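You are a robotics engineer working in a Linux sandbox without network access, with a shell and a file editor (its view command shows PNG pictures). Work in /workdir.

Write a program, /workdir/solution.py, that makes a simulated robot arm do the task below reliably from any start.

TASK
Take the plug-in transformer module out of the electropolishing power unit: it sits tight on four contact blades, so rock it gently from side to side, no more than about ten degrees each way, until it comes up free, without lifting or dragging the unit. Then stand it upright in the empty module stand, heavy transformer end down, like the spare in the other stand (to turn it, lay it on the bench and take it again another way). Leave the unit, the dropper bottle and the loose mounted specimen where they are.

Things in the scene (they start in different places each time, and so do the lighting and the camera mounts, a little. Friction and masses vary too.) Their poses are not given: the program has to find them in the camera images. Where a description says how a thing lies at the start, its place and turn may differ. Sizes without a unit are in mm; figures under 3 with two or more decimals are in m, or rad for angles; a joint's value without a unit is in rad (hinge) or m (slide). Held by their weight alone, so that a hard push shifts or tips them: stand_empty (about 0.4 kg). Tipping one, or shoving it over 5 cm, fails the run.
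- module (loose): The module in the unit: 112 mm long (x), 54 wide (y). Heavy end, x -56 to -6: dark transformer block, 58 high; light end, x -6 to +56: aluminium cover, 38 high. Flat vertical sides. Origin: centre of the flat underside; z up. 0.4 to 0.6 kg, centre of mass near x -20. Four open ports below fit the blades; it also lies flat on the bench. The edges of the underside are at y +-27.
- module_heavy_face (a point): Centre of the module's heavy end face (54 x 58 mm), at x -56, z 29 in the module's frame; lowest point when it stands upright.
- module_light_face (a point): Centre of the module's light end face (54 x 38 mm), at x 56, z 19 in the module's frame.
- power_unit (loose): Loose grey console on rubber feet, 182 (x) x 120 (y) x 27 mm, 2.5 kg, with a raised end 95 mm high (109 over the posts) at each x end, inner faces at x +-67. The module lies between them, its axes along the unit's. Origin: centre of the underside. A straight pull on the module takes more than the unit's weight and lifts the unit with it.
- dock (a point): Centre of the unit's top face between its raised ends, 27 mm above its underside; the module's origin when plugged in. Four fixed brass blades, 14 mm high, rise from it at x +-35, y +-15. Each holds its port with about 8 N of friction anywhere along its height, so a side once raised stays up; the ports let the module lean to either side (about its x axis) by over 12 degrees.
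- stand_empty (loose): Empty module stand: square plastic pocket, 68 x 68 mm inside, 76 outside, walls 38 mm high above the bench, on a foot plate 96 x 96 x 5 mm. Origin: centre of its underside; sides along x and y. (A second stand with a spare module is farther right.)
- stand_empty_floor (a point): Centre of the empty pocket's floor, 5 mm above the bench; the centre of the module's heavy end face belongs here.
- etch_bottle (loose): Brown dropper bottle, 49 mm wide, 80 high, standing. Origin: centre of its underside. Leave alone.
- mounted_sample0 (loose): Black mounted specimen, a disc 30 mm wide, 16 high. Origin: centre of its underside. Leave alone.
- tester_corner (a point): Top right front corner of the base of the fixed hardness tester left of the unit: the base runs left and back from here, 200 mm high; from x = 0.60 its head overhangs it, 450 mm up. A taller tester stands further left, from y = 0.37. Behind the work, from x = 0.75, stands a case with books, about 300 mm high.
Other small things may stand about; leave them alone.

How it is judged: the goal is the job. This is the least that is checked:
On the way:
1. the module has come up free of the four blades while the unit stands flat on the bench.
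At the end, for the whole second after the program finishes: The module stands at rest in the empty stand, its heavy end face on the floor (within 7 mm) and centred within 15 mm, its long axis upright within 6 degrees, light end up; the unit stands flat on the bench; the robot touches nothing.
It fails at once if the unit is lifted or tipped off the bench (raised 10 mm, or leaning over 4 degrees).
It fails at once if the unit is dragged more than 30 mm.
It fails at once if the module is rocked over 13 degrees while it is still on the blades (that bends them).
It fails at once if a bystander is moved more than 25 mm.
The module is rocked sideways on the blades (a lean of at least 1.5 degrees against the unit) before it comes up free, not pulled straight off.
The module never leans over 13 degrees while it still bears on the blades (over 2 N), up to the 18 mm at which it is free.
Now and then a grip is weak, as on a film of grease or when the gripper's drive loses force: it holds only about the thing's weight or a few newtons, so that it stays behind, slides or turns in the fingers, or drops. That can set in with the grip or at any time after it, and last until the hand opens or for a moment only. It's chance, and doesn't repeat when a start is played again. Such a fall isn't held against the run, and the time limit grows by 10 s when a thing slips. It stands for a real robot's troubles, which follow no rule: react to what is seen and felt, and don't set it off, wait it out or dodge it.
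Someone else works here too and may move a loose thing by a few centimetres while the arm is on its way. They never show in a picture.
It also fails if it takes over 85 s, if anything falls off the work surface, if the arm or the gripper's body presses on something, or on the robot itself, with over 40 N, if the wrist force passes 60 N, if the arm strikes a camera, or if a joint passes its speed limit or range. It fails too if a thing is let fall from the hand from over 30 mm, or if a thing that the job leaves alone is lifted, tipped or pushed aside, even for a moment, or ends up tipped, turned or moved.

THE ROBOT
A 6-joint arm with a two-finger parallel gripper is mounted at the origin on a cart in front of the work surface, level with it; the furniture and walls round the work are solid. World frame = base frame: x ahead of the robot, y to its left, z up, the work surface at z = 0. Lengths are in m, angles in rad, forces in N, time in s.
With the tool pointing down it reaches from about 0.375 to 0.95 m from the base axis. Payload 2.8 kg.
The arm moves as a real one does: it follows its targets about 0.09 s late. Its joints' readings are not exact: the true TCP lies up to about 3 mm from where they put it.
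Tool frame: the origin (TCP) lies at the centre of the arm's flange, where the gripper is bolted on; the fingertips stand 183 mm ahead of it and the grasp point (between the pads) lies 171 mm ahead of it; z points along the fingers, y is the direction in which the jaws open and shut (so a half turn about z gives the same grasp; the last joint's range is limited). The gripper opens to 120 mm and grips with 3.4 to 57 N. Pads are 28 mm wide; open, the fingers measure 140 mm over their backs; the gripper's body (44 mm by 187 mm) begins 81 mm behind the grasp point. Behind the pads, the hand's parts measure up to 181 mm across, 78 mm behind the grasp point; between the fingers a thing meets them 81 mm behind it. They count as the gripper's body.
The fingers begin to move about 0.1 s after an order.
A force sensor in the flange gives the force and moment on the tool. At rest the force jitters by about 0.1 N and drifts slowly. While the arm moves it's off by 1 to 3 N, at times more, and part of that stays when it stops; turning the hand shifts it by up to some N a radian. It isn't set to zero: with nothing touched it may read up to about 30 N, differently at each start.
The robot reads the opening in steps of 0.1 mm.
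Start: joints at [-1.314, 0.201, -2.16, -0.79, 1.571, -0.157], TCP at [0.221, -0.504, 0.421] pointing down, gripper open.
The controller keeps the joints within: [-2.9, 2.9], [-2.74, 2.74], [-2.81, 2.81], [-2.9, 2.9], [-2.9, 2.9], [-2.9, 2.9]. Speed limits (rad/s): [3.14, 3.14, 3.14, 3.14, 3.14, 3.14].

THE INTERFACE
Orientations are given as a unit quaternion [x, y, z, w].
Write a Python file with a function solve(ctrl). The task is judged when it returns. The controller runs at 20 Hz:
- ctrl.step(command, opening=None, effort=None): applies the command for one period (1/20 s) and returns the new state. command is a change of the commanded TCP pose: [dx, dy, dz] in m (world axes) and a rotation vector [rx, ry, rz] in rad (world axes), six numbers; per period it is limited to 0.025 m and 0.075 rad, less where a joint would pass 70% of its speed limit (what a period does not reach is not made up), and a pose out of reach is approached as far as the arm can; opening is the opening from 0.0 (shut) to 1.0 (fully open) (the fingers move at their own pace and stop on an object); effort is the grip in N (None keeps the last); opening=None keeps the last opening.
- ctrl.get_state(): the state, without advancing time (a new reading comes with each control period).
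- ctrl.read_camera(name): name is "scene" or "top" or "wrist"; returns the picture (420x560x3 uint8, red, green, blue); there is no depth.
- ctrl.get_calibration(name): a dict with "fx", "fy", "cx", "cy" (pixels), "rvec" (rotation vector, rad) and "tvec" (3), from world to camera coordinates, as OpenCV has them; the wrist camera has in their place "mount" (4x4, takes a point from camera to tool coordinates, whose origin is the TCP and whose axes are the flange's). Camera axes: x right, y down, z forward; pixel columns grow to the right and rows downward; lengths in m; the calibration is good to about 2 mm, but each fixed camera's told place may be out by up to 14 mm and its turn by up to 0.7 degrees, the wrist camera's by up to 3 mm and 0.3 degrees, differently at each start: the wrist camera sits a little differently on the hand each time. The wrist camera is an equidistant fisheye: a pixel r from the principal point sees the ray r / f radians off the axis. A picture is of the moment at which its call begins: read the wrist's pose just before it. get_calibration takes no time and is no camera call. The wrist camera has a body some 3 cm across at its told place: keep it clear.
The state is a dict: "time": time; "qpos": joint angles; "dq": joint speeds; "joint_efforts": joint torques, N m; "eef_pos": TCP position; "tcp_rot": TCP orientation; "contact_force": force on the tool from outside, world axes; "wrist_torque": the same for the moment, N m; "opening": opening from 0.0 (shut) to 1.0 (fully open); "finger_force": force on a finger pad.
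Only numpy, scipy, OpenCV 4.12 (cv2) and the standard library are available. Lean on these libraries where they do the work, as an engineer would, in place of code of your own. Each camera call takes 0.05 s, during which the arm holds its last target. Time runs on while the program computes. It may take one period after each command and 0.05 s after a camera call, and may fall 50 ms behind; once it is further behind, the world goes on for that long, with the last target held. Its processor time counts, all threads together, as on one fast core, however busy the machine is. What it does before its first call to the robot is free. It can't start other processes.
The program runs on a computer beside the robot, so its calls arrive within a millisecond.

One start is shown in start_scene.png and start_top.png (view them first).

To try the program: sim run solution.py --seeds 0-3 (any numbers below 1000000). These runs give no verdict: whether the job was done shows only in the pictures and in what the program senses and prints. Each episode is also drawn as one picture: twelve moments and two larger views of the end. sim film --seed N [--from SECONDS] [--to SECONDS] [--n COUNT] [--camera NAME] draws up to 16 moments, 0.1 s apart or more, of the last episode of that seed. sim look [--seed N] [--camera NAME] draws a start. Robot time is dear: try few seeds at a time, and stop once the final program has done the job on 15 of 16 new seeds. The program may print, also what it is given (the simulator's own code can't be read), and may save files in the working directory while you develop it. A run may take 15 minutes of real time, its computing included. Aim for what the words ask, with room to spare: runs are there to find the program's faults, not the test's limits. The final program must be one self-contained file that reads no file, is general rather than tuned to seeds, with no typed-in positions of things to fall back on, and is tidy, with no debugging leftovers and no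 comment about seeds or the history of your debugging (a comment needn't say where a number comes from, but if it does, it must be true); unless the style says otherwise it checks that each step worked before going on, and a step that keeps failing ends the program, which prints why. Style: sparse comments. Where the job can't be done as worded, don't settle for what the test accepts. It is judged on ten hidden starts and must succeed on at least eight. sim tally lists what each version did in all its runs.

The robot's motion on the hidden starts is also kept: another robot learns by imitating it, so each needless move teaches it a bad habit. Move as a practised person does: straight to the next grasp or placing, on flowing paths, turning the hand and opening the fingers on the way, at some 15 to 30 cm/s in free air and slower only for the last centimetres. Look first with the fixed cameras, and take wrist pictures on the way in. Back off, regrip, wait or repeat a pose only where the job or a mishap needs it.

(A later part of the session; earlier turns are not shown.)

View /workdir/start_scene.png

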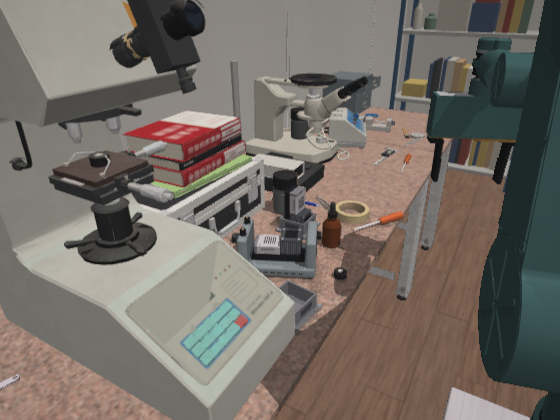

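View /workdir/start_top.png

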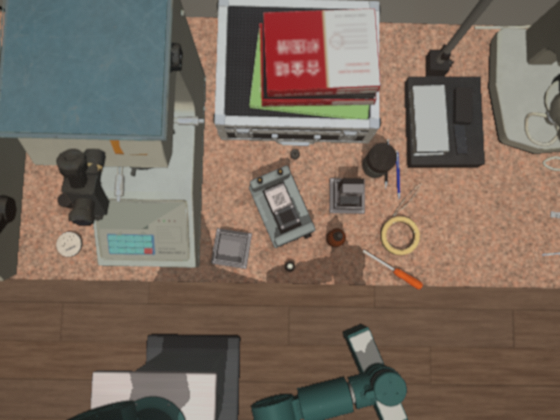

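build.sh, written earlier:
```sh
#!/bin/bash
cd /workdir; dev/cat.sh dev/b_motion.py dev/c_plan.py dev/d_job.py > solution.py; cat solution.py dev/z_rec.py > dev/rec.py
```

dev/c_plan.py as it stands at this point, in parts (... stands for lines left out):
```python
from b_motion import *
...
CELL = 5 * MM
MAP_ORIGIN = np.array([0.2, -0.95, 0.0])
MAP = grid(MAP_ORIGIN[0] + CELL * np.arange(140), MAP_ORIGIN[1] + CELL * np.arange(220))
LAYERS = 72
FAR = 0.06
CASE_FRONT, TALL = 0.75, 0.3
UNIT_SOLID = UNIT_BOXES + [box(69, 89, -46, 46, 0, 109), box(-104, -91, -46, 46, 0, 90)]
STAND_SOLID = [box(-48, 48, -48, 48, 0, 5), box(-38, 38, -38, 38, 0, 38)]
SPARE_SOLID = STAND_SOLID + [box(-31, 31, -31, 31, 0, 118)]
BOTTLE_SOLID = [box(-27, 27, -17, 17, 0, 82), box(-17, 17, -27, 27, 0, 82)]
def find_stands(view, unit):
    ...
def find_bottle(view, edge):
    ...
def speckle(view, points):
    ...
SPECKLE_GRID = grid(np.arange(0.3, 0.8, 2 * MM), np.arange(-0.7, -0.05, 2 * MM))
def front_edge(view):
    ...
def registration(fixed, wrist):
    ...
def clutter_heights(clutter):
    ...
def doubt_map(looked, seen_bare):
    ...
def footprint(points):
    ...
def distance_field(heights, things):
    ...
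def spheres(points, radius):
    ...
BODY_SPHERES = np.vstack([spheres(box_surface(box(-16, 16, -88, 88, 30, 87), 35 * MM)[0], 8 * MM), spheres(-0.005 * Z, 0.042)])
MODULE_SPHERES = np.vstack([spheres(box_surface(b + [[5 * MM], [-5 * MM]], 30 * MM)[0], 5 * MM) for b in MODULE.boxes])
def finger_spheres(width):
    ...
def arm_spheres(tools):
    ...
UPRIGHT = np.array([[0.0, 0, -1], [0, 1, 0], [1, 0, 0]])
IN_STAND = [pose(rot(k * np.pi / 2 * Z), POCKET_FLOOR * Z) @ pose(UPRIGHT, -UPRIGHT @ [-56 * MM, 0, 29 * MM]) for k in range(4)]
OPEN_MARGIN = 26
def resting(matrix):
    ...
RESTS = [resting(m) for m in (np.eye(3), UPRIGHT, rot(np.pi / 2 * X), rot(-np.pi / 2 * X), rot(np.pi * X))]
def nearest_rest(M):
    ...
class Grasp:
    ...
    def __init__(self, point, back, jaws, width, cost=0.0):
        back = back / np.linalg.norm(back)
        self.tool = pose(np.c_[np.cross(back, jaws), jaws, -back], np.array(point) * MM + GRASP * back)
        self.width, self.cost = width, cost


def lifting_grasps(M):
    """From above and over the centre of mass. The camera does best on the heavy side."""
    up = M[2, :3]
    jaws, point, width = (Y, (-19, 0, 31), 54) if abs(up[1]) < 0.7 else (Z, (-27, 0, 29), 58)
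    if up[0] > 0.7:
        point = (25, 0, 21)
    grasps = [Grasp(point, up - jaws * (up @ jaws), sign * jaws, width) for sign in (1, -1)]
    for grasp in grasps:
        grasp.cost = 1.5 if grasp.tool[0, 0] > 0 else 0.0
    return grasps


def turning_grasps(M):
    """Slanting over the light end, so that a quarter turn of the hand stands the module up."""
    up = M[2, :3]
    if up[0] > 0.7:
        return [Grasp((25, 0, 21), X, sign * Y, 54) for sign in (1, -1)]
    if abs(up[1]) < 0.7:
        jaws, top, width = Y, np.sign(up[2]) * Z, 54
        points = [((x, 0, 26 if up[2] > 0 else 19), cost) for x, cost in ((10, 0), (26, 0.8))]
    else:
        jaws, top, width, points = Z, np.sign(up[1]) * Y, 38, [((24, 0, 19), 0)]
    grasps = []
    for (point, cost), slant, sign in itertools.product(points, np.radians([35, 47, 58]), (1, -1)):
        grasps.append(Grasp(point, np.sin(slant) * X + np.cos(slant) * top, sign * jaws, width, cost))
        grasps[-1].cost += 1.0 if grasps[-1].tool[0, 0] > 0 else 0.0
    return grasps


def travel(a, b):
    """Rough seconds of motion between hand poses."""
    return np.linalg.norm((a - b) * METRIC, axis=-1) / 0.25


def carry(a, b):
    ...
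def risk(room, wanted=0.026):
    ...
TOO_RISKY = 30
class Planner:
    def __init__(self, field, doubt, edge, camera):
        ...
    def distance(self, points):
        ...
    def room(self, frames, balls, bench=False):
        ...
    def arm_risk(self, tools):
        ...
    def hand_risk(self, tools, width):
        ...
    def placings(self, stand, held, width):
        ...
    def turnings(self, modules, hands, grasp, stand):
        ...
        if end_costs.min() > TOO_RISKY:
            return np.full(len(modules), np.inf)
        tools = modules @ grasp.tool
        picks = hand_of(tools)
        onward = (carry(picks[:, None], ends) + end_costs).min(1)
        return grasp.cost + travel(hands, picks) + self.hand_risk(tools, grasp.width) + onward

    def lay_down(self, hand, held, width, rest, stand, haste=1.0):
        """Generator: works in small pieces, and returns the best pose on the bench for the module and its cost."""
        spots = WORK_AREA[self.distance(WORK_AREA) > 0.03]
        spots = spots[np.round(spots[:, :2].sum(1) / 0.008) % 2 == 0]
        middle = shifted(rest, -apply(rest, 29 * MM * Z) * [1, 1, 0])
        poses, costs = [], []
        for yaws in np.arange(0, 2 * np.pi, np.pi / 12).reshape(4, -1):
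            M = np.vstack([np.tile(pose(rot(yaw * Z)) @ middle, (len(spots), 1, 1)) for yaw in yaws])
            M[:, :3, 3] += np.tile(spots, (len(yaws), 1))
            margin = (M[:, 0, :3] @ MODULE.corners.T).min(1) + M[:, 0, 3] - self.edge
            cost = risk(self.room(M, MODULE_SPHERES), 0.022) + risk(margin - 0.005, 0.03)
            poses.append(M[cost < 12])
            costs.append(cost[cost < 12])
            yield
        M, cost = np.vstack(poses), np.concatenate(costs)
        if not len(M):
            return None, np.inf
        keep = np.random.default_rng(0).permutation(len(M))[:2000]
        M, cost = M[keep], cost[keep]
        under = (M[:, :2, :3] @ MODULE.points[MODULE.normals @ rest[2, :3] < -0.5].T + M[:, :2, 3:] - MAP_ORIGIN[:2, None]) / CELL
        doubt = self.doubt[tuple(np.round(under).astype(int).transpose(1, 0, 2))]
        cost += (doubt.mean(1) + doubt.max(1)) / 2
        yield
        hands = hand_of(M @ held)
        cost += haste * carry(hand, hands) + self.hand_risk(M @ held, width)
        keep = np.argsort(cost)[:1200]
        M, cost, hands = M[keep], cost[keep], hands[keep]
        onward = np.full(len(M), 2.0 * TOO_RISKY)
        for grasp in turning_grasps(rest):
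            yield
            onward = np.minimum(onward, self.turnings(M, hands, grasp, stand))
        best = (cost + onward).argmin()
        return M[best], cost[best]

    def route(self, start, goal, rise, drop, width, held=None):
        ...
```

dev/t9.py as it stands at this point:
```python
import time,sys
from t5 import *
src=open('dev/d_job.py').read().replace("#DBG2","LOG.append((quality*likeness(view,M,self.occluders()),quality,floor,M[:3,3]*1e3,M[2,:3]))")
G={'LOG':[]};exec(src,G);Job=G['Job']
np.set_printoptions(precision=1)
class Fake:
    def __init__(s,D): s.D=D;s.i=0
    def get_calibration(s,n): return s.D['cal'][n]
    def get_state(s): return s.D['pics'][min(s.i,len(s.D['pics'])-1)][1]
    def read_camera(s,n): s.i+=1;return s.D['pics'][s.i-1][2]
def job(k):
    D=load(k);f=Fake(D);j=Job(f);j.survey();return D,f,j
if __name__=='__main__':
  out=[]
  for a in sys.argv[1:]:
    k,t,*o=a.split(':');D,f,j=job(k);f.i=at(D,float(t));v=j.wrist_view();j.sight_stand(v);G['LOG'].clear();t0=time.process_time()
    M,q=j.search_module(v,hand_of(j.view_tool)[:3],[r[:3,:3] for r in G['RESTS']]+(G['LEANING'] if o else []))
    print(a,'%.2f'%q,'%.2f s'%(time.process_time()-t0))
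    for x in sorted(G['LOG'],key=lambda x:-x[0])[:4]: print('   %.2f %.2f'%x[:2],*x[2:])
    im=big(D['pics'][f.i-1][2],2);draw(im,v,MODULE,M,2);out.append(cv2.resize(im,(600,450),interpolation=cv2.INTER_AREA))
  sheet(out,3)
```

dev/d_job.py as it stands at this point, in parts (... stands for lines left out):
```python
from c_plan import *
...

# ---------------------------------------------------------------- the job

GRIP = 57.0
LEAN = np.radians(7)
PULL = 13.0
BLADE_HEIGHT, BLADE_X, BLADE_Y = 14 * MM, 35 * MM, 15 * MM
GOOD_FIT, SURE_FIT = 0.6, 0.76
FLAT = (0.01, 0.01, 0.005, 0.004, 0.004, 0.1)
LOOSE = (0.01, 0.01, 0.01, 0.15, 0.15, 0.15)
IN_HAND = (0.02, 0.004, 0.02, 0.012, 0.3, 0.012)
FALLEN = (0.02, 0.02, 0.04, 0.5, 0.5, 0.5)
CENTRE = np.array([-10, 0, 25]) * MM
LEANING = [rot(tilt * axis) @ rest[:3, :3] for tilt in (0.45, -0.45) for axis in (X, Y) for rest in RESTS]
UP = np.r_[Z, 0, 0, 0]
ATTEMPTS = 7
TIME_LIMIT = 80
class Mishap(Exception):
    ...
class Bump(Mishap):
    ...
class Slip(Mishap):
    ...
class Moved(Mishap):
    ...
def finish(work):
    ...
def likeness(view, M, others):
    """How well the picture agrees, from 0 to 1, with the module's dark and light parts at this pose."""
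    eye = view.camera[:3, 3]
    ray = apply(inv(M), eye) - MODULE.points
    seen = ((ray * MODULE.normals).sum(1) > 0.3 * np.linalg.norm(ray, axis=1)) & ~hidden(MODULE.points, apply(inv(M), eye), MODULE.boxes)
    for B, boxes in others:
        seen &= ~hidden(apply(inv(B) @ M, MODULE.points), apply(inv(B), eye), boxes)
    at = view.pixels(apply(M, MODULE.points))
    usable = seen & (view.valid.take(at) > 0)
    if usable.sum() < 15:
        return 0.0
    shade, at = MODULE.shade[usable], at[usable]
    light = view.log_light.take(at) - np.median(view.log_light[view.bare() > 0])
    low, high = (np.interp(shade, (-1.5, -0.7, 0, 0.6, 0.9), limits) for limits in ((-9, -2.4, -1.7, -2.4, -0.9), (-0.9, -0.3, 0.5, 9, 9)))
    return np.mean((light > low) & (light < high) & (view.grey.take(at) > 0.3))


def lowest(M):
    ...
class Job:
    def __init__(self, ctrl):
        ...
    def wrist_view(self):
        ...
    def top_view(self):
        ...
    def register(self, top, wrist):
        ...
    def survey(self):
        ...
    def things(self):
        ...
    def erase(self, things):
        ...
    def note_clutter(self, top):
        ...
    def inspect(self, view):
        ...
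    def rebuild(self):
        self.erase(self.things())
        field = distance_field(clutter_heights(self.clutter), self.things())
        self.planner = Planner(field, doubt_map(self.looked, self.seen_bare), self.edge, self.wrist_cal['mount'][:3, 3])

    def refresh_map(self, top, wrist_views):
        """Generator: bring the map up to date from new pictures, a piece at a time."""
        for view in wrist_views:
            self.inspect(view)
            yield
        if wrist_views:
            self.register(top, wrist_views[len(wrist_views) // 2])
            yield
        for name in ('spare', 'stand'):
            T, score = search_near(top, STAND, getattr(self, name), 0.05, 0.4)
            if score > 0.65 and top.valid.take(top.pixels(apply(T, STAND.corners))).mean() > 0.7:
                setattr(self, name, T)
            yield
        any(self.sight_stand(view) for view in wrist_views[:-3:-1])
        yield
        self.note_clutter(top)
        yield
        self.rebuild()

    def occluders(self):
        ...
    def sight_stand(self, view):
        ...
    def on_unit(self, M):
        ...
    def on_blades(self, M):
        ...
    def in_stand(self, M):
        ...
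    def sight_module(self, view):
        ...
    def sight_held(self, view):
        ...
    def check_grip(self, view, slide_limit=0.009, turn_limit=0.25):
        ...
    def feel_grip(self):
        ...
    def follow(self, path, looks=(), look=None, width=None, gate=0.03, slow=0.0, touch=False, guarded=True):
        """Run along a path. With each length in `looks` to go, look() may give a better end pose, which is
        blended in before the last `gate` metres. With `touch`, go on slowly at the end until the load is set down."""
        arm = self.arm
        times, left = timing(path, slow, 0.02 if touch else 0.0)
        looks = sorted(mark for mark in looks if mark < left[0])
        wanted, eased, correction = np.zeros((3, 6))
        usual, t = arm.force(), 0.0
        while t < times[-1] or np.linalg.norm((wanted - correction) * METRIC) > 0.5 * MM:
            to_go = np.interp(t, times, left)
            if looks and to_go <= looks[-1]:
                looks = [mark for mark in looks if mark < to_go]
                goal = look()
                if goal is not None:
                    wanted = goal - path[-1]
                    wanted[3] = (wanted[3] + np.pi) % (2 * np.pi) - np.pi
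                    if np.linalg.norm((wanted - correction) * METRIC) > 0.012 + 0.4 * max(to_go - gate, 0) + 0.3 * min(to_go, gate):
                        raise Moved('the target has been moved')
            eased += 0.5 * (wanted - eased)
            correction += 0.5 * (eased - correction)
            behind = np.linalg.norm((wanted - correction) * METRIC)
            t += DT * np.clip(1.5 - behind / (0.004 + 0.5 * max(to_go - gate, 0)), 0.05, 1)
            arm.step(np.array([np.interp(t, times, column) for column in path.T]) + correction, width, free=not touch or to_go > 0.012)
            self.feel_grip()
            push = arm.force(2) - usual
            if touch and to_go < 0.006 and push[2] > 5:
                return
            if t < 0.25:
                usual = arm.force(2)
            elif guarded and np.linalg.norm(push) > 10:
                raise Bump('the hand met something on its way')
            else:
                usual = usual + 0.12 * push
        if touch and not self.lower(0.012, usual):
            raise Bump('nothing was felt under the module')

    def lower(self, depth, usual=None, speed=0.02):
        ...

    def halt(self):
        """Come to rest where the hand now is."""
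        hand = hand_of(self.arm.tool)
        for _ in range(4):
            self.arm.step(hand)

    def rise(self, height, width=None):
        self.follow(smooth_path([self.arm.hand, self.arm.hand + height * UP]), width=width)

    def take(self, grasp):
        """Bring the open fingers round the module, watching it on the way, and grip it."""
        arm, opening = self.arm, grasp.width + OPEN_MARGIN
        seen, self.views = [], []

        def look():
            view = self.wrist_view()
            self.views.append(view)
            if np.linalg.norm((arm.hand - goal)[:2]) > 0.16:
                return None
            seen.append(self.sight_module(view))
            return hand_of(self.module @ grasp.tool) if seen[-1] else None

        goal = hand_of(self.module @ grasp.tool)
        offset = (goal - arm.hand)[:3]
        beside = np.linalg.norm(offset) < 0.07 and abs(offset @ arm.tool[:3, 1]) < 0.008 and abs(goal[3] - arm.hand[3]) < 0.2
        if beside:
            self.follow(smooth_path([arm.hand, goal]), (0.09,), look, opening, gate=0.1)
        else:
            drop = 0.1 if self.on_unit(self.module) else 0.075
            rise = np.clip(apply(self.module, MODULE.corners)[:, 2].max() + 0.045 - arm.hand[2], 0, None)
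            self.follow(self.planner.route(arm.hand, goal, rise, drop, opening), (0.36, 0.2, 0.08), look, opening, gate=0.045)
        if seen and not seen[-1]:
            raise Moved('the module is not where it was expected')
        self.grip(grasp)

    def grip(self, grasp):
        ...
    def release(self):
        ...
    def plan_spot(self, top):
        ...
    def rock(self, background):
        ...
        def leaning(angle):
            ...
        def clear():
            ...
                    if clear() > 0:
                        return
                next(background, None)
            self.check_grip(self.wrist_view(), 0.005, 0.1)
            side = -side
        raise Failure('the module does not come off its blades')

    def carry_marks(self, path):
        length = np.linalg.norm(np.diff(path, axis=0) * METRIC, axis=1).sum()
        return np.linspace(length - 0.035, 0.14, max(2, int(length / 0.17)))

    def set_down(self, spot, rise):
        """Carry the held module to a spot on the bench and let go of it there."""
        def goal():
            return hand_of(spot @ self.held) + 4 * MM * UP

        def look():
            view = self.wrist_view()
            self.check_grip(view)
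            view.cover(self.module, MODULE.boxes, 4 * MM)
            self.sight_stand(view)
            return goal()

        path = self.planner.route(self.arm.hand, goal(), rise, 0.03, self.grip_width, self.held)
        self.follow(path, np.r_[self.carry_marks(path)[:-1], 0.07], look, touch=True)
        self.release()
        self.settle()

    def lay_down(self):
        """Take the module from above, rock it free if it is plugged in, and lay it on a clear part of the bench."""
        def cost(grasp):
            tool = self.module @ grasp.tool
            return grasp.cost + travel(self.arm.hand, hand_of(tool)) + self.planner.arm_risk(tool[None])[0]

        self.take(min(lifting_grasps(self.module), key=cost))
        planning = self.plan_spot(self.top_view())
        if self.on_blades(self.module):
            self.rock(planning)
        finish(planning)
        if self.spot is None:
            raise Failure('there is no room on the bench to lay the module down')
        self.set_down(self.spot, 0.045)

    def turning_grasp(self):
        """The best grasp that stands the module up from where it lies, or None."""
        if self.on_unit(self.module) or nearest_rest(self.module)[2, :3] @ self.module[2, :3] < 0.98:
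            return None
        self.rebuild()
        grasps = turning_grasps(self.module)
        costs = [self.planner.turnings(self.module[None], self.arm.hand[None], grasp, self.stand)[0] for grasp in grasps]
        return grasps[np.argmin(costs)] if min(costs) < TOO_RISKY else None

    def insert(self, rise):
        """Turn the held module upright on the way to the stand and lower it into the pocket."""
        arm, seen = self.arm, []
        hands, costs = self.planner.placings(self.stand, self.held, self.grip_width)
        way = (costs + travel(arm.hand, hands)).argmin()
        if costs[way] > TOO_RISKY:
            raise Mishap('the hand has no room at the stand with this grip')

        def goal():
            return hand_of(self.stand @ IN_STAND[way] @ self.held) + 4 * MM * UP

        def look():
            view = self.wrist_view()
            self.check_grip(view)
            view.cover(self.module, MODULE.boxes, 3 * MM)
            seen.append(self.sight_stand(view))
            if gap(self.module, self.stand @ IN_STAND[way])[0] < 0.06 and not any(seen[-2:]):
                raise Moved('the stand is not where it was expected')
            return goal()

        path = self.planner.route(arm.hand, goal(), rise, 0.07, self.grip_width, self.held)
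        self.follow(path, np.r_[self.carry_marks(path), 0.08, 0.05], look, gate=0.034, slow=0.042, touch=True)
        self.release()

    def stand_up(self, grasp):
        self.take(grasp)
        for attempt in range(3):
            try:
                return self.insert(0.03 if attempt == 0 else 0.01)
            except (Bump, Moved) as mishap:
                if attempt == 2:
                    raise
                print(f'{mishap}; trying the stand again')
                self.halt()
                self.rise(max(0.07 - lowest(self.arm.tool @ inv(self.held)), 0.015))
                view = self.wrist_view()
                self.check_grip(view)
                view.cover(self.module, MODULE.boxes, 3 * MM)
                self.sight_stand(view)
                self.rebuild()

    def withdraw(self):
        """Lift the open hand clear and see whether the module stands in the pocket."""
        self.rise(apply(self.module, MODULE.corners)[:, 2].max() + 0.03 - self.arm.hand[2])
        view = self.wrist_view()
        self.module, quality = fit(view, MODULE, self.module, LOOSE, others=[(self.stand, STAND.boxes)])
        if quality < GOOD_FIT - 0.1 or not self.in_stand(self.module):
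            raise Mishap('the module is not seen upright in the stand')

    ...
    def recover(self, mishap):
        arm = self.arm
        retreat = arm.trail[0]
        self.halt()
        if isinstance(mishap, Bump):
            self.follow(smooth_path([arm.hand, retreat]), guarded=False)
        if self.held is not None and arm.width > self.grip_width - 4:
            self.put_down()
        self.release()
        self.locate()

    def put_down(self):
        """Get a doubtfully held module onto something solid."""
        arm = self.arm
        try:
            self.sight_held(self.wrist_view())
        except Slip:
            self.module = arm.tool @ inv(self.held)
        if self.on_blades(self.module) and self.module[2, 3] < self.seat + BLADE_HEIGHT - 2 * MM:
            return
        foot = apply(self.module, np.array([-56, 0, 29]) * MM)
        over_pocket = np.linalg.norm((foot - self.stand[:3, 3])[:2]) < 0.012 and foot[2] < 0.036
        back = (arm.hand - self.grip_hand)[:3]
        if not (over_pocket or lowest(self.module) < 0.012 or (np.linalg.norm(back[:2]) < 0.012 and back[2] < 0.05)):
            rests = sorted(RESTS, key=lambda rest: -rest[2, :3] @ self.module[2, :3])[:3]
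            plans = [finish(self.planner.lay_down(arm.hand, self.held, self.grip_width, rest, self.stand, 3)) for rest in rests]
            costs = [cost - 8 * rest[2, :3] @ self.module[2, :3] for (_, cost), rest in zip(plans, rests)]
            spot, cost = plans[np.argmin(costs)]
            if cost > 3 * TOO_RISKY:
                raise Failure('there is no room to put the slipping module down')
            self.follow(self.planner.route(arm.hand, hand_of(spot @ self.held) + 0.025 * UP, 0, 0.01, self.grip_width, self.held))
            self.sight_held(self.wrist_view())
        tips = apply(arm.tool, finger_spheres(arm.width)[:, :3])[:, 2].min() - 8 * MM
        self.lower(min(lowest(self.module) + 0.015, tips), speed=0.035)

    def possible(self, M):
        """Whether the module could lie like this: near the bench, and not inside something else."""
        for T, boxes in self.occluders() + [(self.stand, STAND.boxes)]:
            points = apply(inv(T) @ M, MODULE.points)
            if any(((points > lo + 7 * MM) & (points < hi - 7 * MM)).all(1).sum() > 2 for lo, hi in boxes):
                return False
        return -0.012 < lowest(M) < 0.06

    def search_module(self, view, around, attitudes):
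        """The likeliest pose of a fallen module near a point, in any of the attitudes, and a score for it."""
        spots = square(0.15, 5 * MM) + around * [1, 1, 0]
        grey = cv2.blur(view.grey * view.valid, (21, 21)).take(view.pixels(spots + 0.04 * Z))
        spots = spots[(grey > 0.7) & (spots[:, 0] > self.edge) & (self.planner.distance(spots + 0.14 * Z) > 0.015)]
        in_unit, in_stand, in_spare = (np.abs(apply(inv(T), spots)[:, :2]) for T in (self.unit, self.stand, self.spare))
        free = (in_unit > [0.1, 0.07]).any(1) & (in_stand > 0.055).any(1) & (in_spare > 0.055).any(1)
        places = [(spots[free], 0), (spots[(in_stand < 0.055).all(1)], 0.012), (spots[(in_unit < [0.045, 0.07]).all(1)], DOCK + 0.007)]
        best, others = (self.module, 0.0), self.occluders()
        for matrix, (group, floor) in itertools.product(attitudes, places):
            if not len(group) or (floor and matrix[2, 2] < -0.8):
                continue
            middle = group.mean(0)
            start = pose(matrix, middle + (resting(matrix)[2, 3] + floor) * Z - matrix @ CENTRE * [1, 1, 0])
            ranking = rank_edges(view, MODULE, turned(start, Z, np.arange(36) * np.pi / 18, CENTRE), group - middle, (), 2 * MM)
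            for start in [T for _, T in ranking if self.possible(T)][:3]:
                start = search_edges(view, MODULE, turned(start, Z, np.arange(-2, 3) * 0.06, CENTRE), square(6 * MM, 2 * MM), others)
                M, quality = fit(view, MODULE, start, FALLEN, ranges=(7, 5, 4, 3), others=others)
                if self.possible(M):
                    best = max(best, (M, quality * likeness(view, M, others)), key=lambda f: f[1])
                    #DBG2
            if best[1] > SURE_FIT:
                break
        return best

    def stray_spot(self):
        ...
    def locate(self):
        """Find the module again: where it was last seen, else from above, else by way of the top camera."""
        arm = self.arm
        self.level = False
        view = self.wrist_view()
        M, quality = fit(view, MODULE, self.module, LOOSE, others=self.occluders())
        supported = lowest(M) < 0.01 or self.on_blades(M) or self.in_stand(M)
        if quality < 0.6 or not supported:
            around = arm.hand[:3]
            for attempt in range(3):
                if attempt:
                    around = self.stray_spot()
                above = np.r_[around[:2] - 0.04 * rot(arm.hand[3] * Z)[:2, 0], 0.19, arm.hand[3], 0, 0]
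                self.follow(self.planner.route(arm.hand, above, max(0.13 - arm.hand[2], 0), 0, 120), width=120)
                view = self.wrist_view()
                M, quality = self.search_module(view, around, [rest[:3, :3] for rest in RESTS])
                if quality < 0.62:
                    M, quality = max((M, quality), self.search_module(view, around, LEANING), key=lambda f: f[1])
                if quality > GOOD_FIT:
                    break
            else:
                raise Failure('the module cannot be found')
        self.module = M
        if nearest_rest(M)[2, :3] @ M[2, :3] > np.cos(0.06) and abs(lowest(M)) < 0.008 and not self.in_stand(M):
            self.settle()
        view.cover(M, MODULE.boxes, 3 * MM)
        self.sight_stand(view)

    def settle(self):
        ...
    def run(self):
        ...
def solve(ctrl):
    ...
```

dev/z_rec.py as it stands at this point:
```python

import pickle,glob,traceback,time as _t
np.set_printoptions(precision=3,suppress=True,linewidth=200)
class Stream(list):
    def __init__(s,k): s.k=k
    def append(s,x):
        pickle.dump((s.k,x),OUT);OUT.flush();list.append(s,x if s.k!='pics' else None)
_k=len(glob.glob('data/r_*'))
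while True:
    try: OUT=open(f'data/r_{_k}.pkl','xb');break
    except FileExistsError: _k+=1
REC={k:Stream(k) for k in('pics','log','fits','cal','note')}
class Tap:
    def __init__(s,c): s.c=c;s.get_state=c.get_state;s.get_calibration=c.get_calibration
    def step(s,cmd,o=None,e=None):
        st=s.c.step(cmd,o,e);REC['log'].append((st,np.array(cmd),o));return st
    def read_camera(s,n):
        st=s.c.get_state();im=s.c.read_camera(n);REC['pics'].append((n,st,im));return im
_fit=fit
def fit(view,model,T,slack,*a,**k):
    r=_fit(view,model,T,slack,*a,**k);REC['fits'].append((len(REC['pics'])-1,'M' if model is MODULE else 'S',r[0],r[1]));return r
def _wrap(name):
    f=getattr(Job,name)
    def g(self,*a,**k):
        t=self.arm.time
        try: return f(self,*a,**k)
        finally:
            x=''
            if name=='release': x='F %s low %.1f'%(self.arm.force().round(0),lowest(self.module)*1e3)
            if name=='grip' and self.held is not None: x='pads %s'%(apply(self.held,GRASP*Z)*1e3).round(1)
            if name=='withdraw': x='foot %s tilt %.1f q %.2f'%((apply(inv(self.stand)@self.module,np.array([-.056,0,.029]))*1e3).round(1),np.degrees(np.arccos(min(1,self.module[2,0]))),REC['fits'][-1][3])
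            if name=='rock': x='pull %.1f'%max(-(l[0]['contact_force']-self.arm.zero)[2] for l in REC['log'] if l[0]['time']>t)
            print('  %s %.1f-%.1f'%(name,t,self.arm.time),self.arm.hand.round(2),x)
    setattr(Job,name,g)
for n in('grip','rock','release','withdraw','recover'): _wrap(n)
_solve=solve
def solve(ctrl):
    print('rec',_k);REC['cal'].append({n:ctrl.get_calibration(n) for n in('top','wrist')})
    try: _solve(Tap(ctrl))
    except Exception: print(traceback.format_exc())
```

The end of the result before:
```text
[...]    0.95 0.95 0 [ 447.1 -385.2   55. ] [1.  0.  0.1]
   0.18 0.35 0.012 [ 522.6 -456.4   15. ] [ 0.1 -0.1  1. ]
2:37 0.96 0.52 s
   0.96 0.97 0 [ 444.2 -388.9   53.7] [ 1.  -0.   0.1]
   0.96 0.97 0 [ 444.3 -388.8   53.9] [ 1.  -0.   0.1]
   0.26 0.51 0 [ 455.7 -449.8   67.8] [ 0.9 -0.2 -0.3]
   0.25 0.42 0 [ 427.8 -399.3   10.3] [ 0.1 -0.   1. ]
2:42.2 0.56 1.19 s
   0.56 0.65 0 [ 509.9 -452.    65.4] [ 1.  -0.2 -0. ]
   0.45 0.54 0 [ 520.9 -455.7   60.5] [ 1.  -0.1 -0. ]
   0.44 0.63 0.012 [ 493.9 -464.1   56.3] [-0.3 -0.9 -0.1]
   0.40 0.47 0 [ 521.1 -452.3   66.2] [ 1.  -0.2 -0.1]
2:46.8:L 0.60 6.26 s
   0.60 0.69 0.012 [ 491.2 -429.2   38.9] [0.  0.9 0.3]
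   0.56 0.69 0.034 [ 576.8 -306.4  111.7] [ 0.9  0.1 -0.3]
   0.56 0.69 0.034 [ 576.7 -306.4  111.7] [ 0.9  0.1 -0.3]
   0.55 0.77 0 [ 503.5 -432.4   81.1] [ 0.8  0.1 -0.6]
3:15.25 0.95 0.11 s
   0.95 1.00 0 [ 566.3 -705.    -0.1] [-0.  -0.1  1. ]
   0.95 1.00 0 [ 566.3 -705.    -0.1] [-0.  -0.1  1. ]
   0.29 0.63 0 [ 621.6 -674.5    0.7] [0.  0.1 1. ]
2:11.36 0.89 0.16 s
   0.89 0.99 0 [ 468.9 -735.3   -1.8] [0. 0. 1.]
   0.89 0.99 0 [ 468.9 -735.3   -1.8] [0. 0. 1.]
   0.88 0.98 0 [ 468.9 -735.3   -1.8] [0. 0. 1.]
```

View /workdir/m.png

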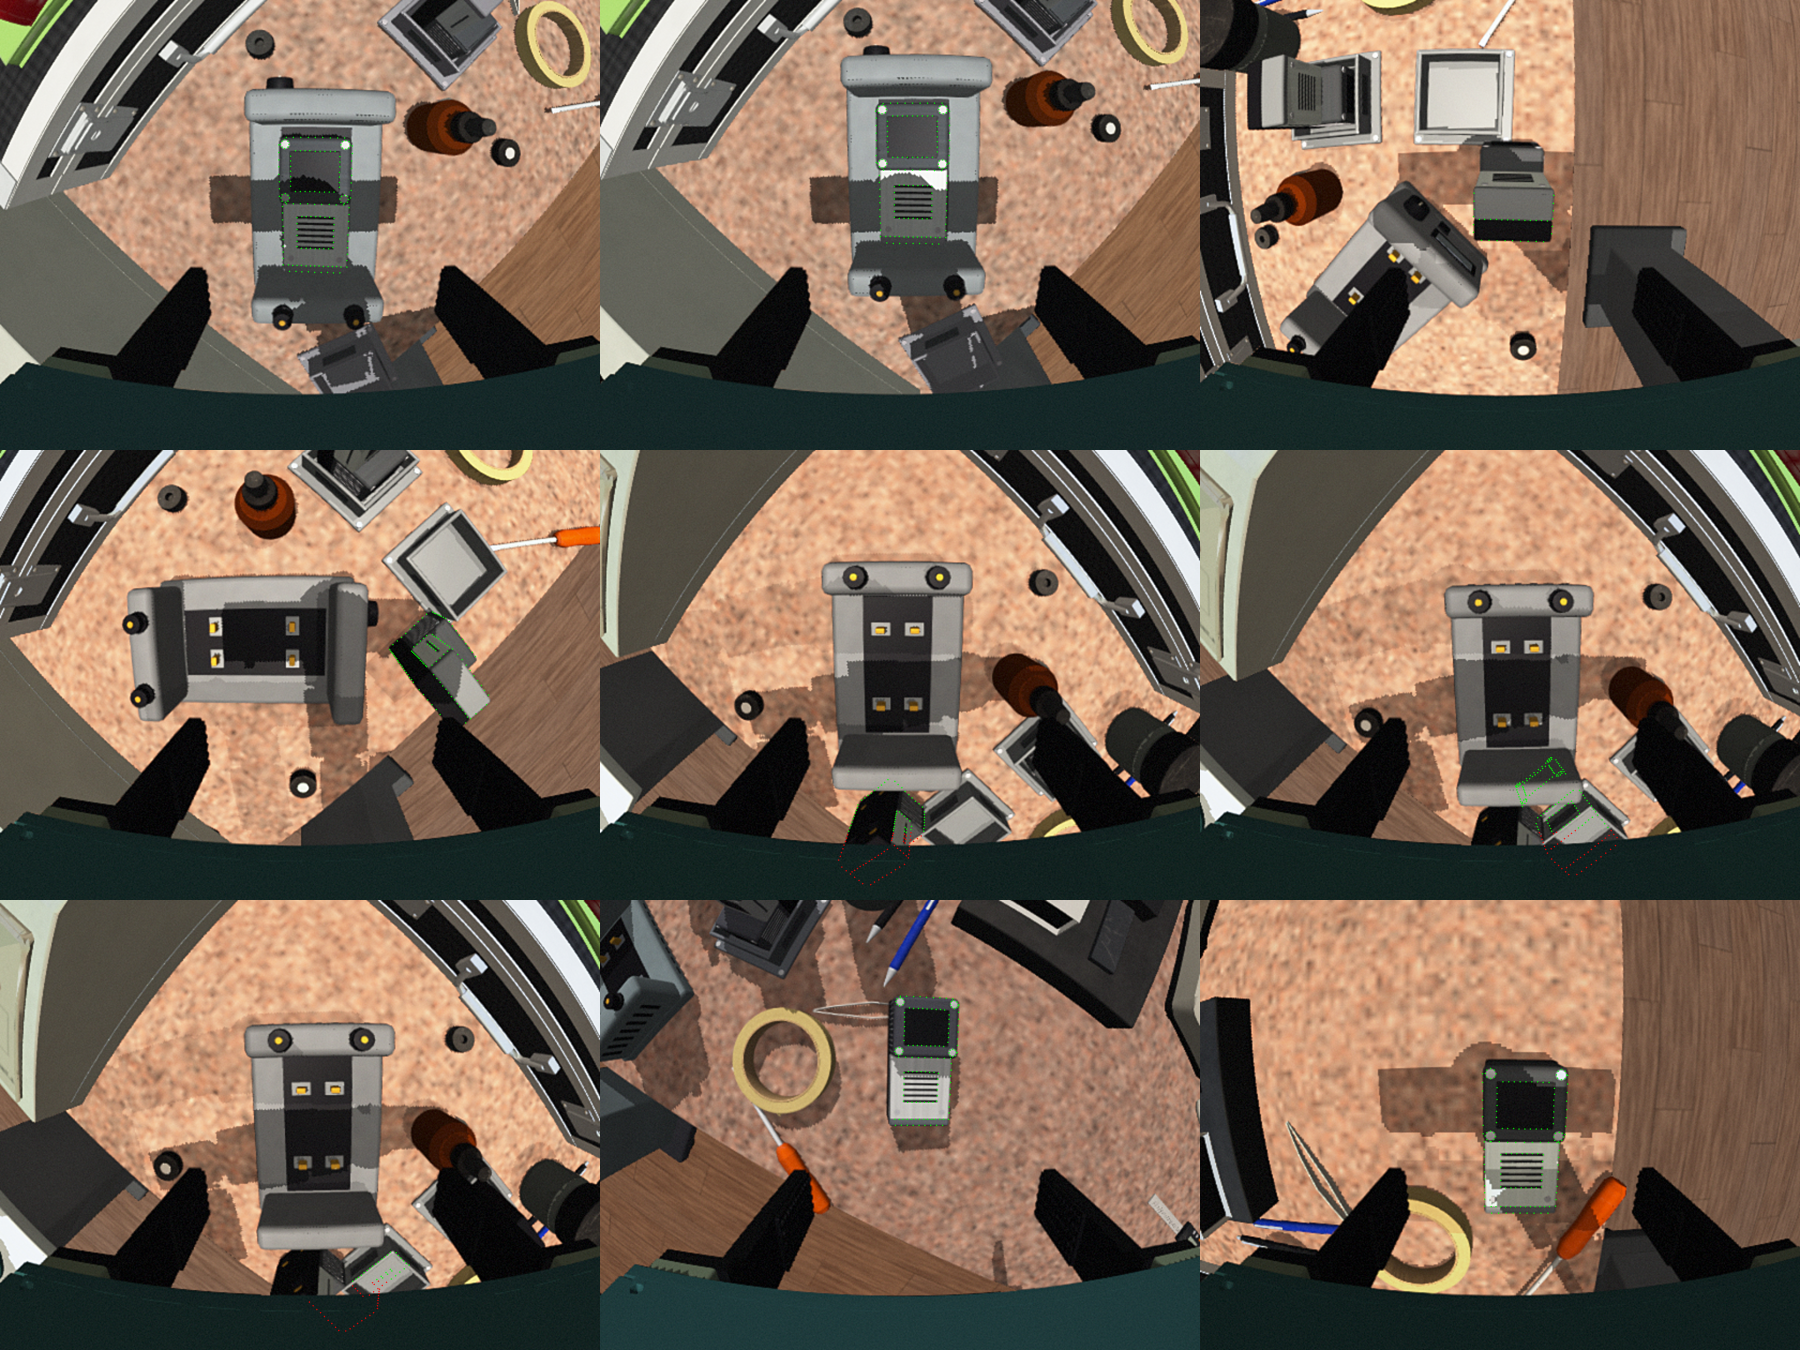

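```bash
cd /workdir; python3 - <<'E'
s=open('dev/c_plan.py').read()
s=s.replace("def lay_down(self, hand, held, width, rest, stand, haste=1.0):","def lay_down(self, hand, held, width, rest, stand, slipping=False):")
s=s.replace("cost = risk(self.room(M, MODULE_SPHERES), 0.022) + risk(margin - 0.005, 0.03)","cost = risk(self.room(M, MODULE_SPHERES), 0.04 if slipping else 0.022) + 2 * risk(margin - 0.005, 0.07 if slipping else 0.03)")
s=s.replace("cost += haste * carry(hand, hands)","cost += (2 if slipping else 1) * carry(hand, hands)")
s=s.replace("""        self.width, self.cost = width, cost
""","""        poor_view = self.tool[0, 0] > 0.1 or self.tool[2, 0] < -0.9
        self.width, self.cost = width, cost + 1.3 * poor_view
""")
s=s.replace("""    grasps = [Grasp(point, up - jaws * (up @ jaws), sign * jaws, width) for sign in (1, -1)]
    for grasp in grasps:
        grasp.cost = 1.5 if grasp.tool[0, 0] > 0 else 0.0
    return grasps
""","""    return [Grasp(point, up - jaws * (up @ jaws), sign * jaws, width) for sign in (1, -1)]
""").replace("From above and over the centre of mass. The camera does best on the heavy side.","From above, over the centre of mass.")
a=s.index("    grasps = []\n    for (point, cost)");b=s.index("def travel")
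s=s[:a]+"""    return [Grasp(point, np.sin(slant) * X + np.cos(slant) * top, sign * jaws, width, cost)
            for (point, cost), slant, sign in itertools.product(points, np.radians([35, 47, 58]), (1, -1))]


"""+s[b:]
open('dev/c_plan.py','w').write(s)

s=open('dev/d_job.py').read()
s=s.replace("""    for B, boxes in others:
        seen &= ~hidden(apply(inv(B) @ M, MODULE.points), apply(inv(B), eye), boxes)
    at = view.pixels(apply(M, MODULE.points))
    usable = seen & (view.valid.take(at) > 0)
""","""    at = view.pixels(apply(M, MODULE.points))
    usable = seen & (view.valid.take(at) > 0)
    for B, boxes in others:
        usable &= ~hidden(apply(inv(B) @ M, MODULE.points), apply(inv(B), eye), boxes)
""").replace("((-9, -2.4, -1.7, -2.4, -0.9), (-0.9, -0.3, 0.5, 9, 9))","((-9, -2.5, -1.8, -2.5, -1.15), (-0.7, -0.2, 0.5, 9, 9))")
s=s.replace("return np.mean((light > low) & (light < high) & (view.grey.take(at) > 0.3))","in_sight = min(1, 1.4 * usable.sum() / seen.sum())\n    return np.mean((light > low) & (light < high) & (view.grey.take(at) > 0.3)) * np.sqrt(in_sight)")
s=s.replace("""            if looks and to_go <= looks[-1]:
                looks = [mark for mark in looks if mark < to_go]
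""","""            weak = self.held is not None and arm.state['finger_force'] < GRIP / 2 and arm.time > looked + 0.3
            if looks and (to_go <= looks[-1] or weak):
                looks, looked = [mark for mark in looks if mark < to_go], arm.time
""").replace("usual, t = arm.force(), 0.0","usual, t, looked = arm.force(), 0.0, arm.time")
s=s.replace("""            if t < 0.25:
                usual = arm.force(2)
            elif guarded and np.linalg.norm(push) > 10:
                raise Bump('the hand met something on its way')
            else:
                usual = usual + 0.12 * push""","""            if guarded and np.linalg.norm(push) > 12:
                raise Bump('the hand met something on its way')
            usual = usual + 0.12 * push""").replace("free=not touch or to_go > 0.012","free=not touch or to_go > max(0.012, slow - 0.01)")
s=s.replace("raise Moved('the module is not where it was expected')","raise Mishap('the module is not where it was expected')")
a=s.index("    def carry_marks");b=s.index("    def lay_down(self)")
s=s[:a]+'''    def carry_marks(self, path):
        """Where to check the grip: just after lifting, and half way along a long carry."""
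        length = np.linalg.norm(np.diff(path, axis=0) * METRIC, axis=1).sum()
        return [length - 0.035] + [length / 2] * int(length > 0.45)

    def watch_load(self):
        """Check the grip and look for the stand. Returns whether it was seen; the map follows if it was moved."""
        view = self.wrist_view()
        self.check_grip(view)
        view.cover(self.module, MODULE.boxes, 3 * MM)
        seen = self.sight_stand(view)
        if gap(self.stand, self.mapped_stand)[0] > 0.01:
            self.rebuild()
        return seen

    def set_down(self, spot, rise):
        """Carry the held module to a spot on the bench and let go of it there."""
        def goal():
            return hand_of(spot @ self.held) + 4 * MM * UP

        def room():
            return self.planner.room(spot[None], MODULE_SPHERES)[0]

        def look():
            self.watch_load()
            if room() < min(8 * MM, planned_room):
                raise Moved('the stand has been moved into the way')
            return goal()

        planned_room = room()
        path = self.planner.route(self.arm.hand, goal(), rise, 0.03, self.grip_width, self.held)
        self.follow(path, self.carry_marks(path) + [0.08], look, touch=True)
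        self.release()
        self.settle()

'''+s[b:]
s=s.replace("        field = distance_field(","        self.mapped_stand = self.stand\n        field = distance_field(")
a=s.index("        def look():\n            view = self.wrist_view()\n            self.check_grip(view)\n            view.cover(self.module, MODULE.boxes, 3 * MM)\n            seen.append");b=s.index("        self.release()\n\n    def stand_up")
s=s[:a]+'''        def look():
            seen.append(self.watch_load())
            if gap(self.module, self.stand @ IN_STAND[way])[0] < 0.065 and not any(seen[-2:]):
                raise Moved('the stand is not where it was expected')
            if self.planner.placings(self.stand, self.held, self.grip_width)[1][way] > costs[way] + 8:
                raise Moved('this way into the stand is no longer clear')
            return goal()

        path = self.planner.route(arm.hand, goal(), rise, 0.06, self.grip_width, self.held)
        self.follow(path, self.carry_marks(path) + [0.15, 0.09, 0.052], look, gate=0.034, slow=0.042, touch=True)
'''+s[b:]
a=s.index("                view = self.wrist_view()\n                self.check_grip(view)");b=s.index("    def withdraw")
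s=s[:a]+"                self.watch_load()\n\n"+s[b:]
s=s.replace("self.rise(max(0.07 - lowest(self.arm.tool @ inv(self.held)), 0.015))","self.rise(0.08 - lowest(self.arm.tool @ inv(self.held)))")
s=s.replace("""    def rise(self, height, width=None):
        self.follow(smooth_path([self.arm.hand, self.arm.hand + height * UP]), width=width)""","""    def rise(self, height):
        if height > 2 * MM:
            self.follow(smooth_path([self.arm.hand, self.arm.hand + height * UP]))""")
s=s.replace("nearest_rest(self.module)[2, :3] @ self.module[2, :3] < 0.98:","nearest_rest(self.module)[2, :3] @ self.module[2, :3] < 0.96:")
s=s.replace("""        if isinstance(mishap, Bump):
            self.follow""","""        if isinstance(mishap, Moved) and self.held is None:
            return self.rebuild()
        if isinstance(mishap, Bump):
            self.follow""")
s=s.replace("rest, self.stand, 3))","rest, self.stand, True))")
s=s.replace("def search_module(self, view, around, attitudes):","def search_module(self, view, around, reach, attitudes):").replace("square(0.15, 5 * MM) + around","square(reach, 5 * MM) + around")
a=s.index("        if quality < 0.6 or not supported");b=s.index("            else:\n                raise Failure('the module cannot be found')")
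s=s[:a]+'''        if quality < GOOD_FIT or not supported:
            around = arm.hand[:3]
            for attempt in range(3):
                if attempt:
                    around = self.stray_spot() if attempt == 1 or quality < 0.4 else apply(M, CENTRE)
                above = np.r_[around[:2] - 0.03 * rot(arm.hand[3] * Z)[:2, 0], 0.19, arm.hand[3], 0, 0]
                above[3] = np.clip(above[3], heading(above) - 2.6, heading(above) + 2.3)
                self.follow(self.planner.route(arm.hand, above, max(0.13 - arm.hand[2], 0), 0, 120), width=120)
                view = self.wrist_view()
                M, quality = self.search_module(view, around, 0.15, [rest[:3, :3] for rest in RESTS])
                if quality < FOUND and attempt:
                    M, quality = max((M, quality), self.search_module(view, around, 0.08, LEANING), key=lambda f: f[1])
                if quality > FOUND:
                    break
'''+s[b:]
s=s.replace("GOOD_FIT, SURE_FIT = 0.6, 0.76","GOOD_FIT, FOUND, SURE_FIT = 0.6, 0.65, 0.76")
s=s.replace("        self.sight_stand(view)\n\n    def settle","        self.sight_stand(view)\n        self.rebuild()\n\n    def settle")
open('dev/d_job.py','w').write(s)
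s=open('dev/t9.py').read().replace("[:3],[r[","[:3],.15,[r[");open('dev/t9.py','w').write(s)
s=open('dev/z_rec.py').read()
s=s.replace("""            if name=='release': x=""","""            if name=='release' and 'slip' in SL: print('    slip max',SL.pop('slip'),'min q %.2f'%SL.pop('q'))
            if name=='release': x=""").replace("def _wrap(","""SL={}
_sh=Job.sight_held
def sh(self,v):
    n=len(REC['fits']);r=_sh(self,v);SL['slip']=np.maximum(SL.get('slip',0),np.round([r[0]*1e3,np.degrees(r[1])],1)) if self.arm.time>self.t_grip+.9 else SL.get('slip',0);SL['q']=min(SL.get('q',1),max(f[3] for f in REC['fits'][n:]));return r
Job.sight_held=sh
def _wrap(""").replace("        t=self.arm.time\n","        t=self.arm.time\n        if name=='grip': self.t_grip=t\n")
open('dev/z_rec.py','w').write(s)
E
OPENBLAS_NUM_THREADS=1 python3 dev/t9.py 1:5.52 1:9.71 2:28.5 2:33 2:37 2:42.2 3:15.25 | grep -v '^  '; dev/build.sh; sim run dev/rec.py --seeds 7-8; sim run dev/rec.py --seeds 11
```

```text
1:5.52 0.82 0.31 s
1:9.71 0.73 1.33 s
2:28.5 0.86 0.40 s
2:33 0.95 0.45 s
2:37 0.82 0.43 s
2:42.2 0.35 1.22 s
3:15.25 0.95 0.12 s
seed 7: ran (39.33 s, 1.53 s of it while the program computed)
  peaks (forces smoothed over 0.04 s; joint_speed as a share of its limit): {'wrist_N': 20.93, 'joint_speed': 0.59}
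  printed:
    rec 5
      grip 3.6-4.0 [ 0.6  -0.24  0.06 -0.25  0.    0.  ] pads [-20.4  -1.4  28.3]
      rock 4.0-6.2 [ 0.6  -0.24  0.07 -0.25  0.   -0.  ] pull 13.9
        slip max [0.5 0.5] min q 0.85
      release 9.0-9.2 [ 0.46 -0.3   0.03 -1.31 -0.   -0.  ] F [ 2. -1. -0.] low -0.3
      grip 10.5-10.9 [ 0.47 -0.33  0.03 -1.31  0.82 -0.  ] pads [ 8.3 -1.8 27.2]
    the stand is not where it was expected; trying the stand again
    the stand is not where it was expected; trying the stand again
    16.2 s: the stand is not where it was expected
        slip max [1.2 0.8] min q 0.80
      release 19.1-19.4 [ 0.48 -0.32  0.06 -0.   -0.66  0.  ] F [-4.  3. -2.] low 1.9
      recover 16.2-20.9 [ 0.45 -0.32  0.19 -0.    0.    0.  ] 
      grip 22.9-23.3 [ 0.49 -0.32  0.08 -0.   -0.11  0.01] pads [23.9 -1.6 21.1]
        slip max [1.2 0.5] min q 0.82
      release 26.7-26.9 [ 0.44 -0.18  0.08 -1.25 -0.07  0.  ] F [ 3. -1. -1.] low 6.7
      withdraw 26.9-27.7 [ 0.44 -0.18  0.15 -1.25 -0.07  0.  ] foot [  2.7 -13.2  10.2] tilt 6.6 q 0.77
    27.7 s: the module is not seen upright in the stand
      release 27.9-28.0 [ 0.44 -0.18  0.15 -1.25 -0.07  0.  ] F [ 3. -1. -1.] low 6.4
      recover 27.7-28.0 [ 0.44 -0.18  0.15 -1.25 -0.07  0.  ] 
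      grip 29.1-29.5 [ 0.45 -0.18  0.09 -1.24 -0.12 -0.01] pads [22.9 -0.1 22.1]
    30.4 s: the module slipped 9 mm and 5 degrees in the fingers
        slip max [9.3 5.1] min q 0.69
      release 33.2-33.4 [ 0.47 -0.34  0.08 -1.32 -0.09 -0.  ] F [-1. -0. -1.] low 1.3
      recover 30.4-33.4 [ 0.47 -0.34  0.08 -1.32 -0.09 -0.  ] 
      grip 33.9-34.3 [ 0.48 -0.34  0.08 -1.31  0.    0.  ] pads [24.4 -1.4 18.5]
        slip max [1.8 0.7] min q 0.80
      release 37.0-37.2 [ 0.44 -0.18  0.09 -1.24  0.01  0.  ] F [-0. -0.  1.] low 5.9
      withdraw 37.2-38.0 [ 0.44 -0.18  0.15 -1.24  0.01  0.  ] foot [-0.3 -4.3  4.1] tilt 1.5 q 0.91
    the module stands in the stand
seed 8: ran (16.73 s, 0.18 s of it while the program computed)
  peaks (forces smoothed over 0.04 s; joint_speed as a share of its limit): {'wrist_N': 19.4, 'joint_speed': 0.56}; upsets: ['stand_empty was moved 16 mm at 7.1 s']
  printed:
    rec 4
      grip 3.1-3.5 [ 0.56 -0.32  0.06 -2.38  0.    0.  ] pads [-19.4   1.5  31. ]
      rock 3.6-5.9 [ 0.57 -0.32  0.08 -2.38  0.   -0.03] pull 15.2
        slip max [0.4 0.1] min q 0.88
      release 9.3-9.5 [ 0.47 -0.75  0.03 -1.57 -0.02  0.  ] F [-0. -3. -2.] low -0.1
      grip 10.6-11.0 [ 0.47 -0.72  0.03 -1.57 -0.61 -0.  ] pads [15.2  1.3 24.3]
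        slip max [0.8 1.1] min q 0.87
      release 14.4-14.6 [ 0.49 -0.49  0.07 -1.56  0.95  0.04] F [-1. -1. -5.] low 6.5
      withdraw 14.6-15.4 [ 0.49 -0.49  0.15 -1.56  0.95  0.04] foot [-0.1 -1.3  5.8] tilt 0.6 q 0.93
    the module stands in the stand
seed 7 drawn, picture: /workdir/pics/film_12_7.png
seed 8 drawn, picture: /workdir/pics/film_12_8.png
2 run
seed 11: ran (19.87 s, 0.17 s of it while the program computed)
  peaks (forces smoothed over 0.04 s; joint_speed as a share of its limit): {'wrist_N': 19.96, 'joint_speed': 0.53}
  printed:
    rec 6
      grip 3.5-3.9 [ 0.52 -0.34  0.06  1.1   0.    0.  ] pads [-20.9  -0.4  31.6]
      rock 4.0-6.9 [ 0.52 -0.34  0.08  1.1   0.    0.1 ] pull 18.6
        slip max [0.4 0.3] min q 0.86
      release 10.7-10.9 [ 0.51 -0.72  0.02 -0.26 -0.02  0.01] F [-1. -2. -2.] low -1.7
      grip 12.2-12.6 [ 0.48 -0.72  0.02 -0.26 -0.82 -0.  ] pads [13.1 -0.3 27.7]
        slip max [0.3 0.5] min q 0.90
      release 17.5-17.7 [ 0.44 -0.16  0.08 -1.94  0.74  0.01] F [-0. -2. -2.] low 5.4
      withdraw 17.7-18.6 [ 0.44 -0.16  0.15 -1.94  0.74  0.01] foot [4.2 0.6 5.5] tilt 0.7 q 0.93
    the module stands in the stand
seed 11 drawn, picture: /workdir/pics/film_13_11.png
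1 run
```

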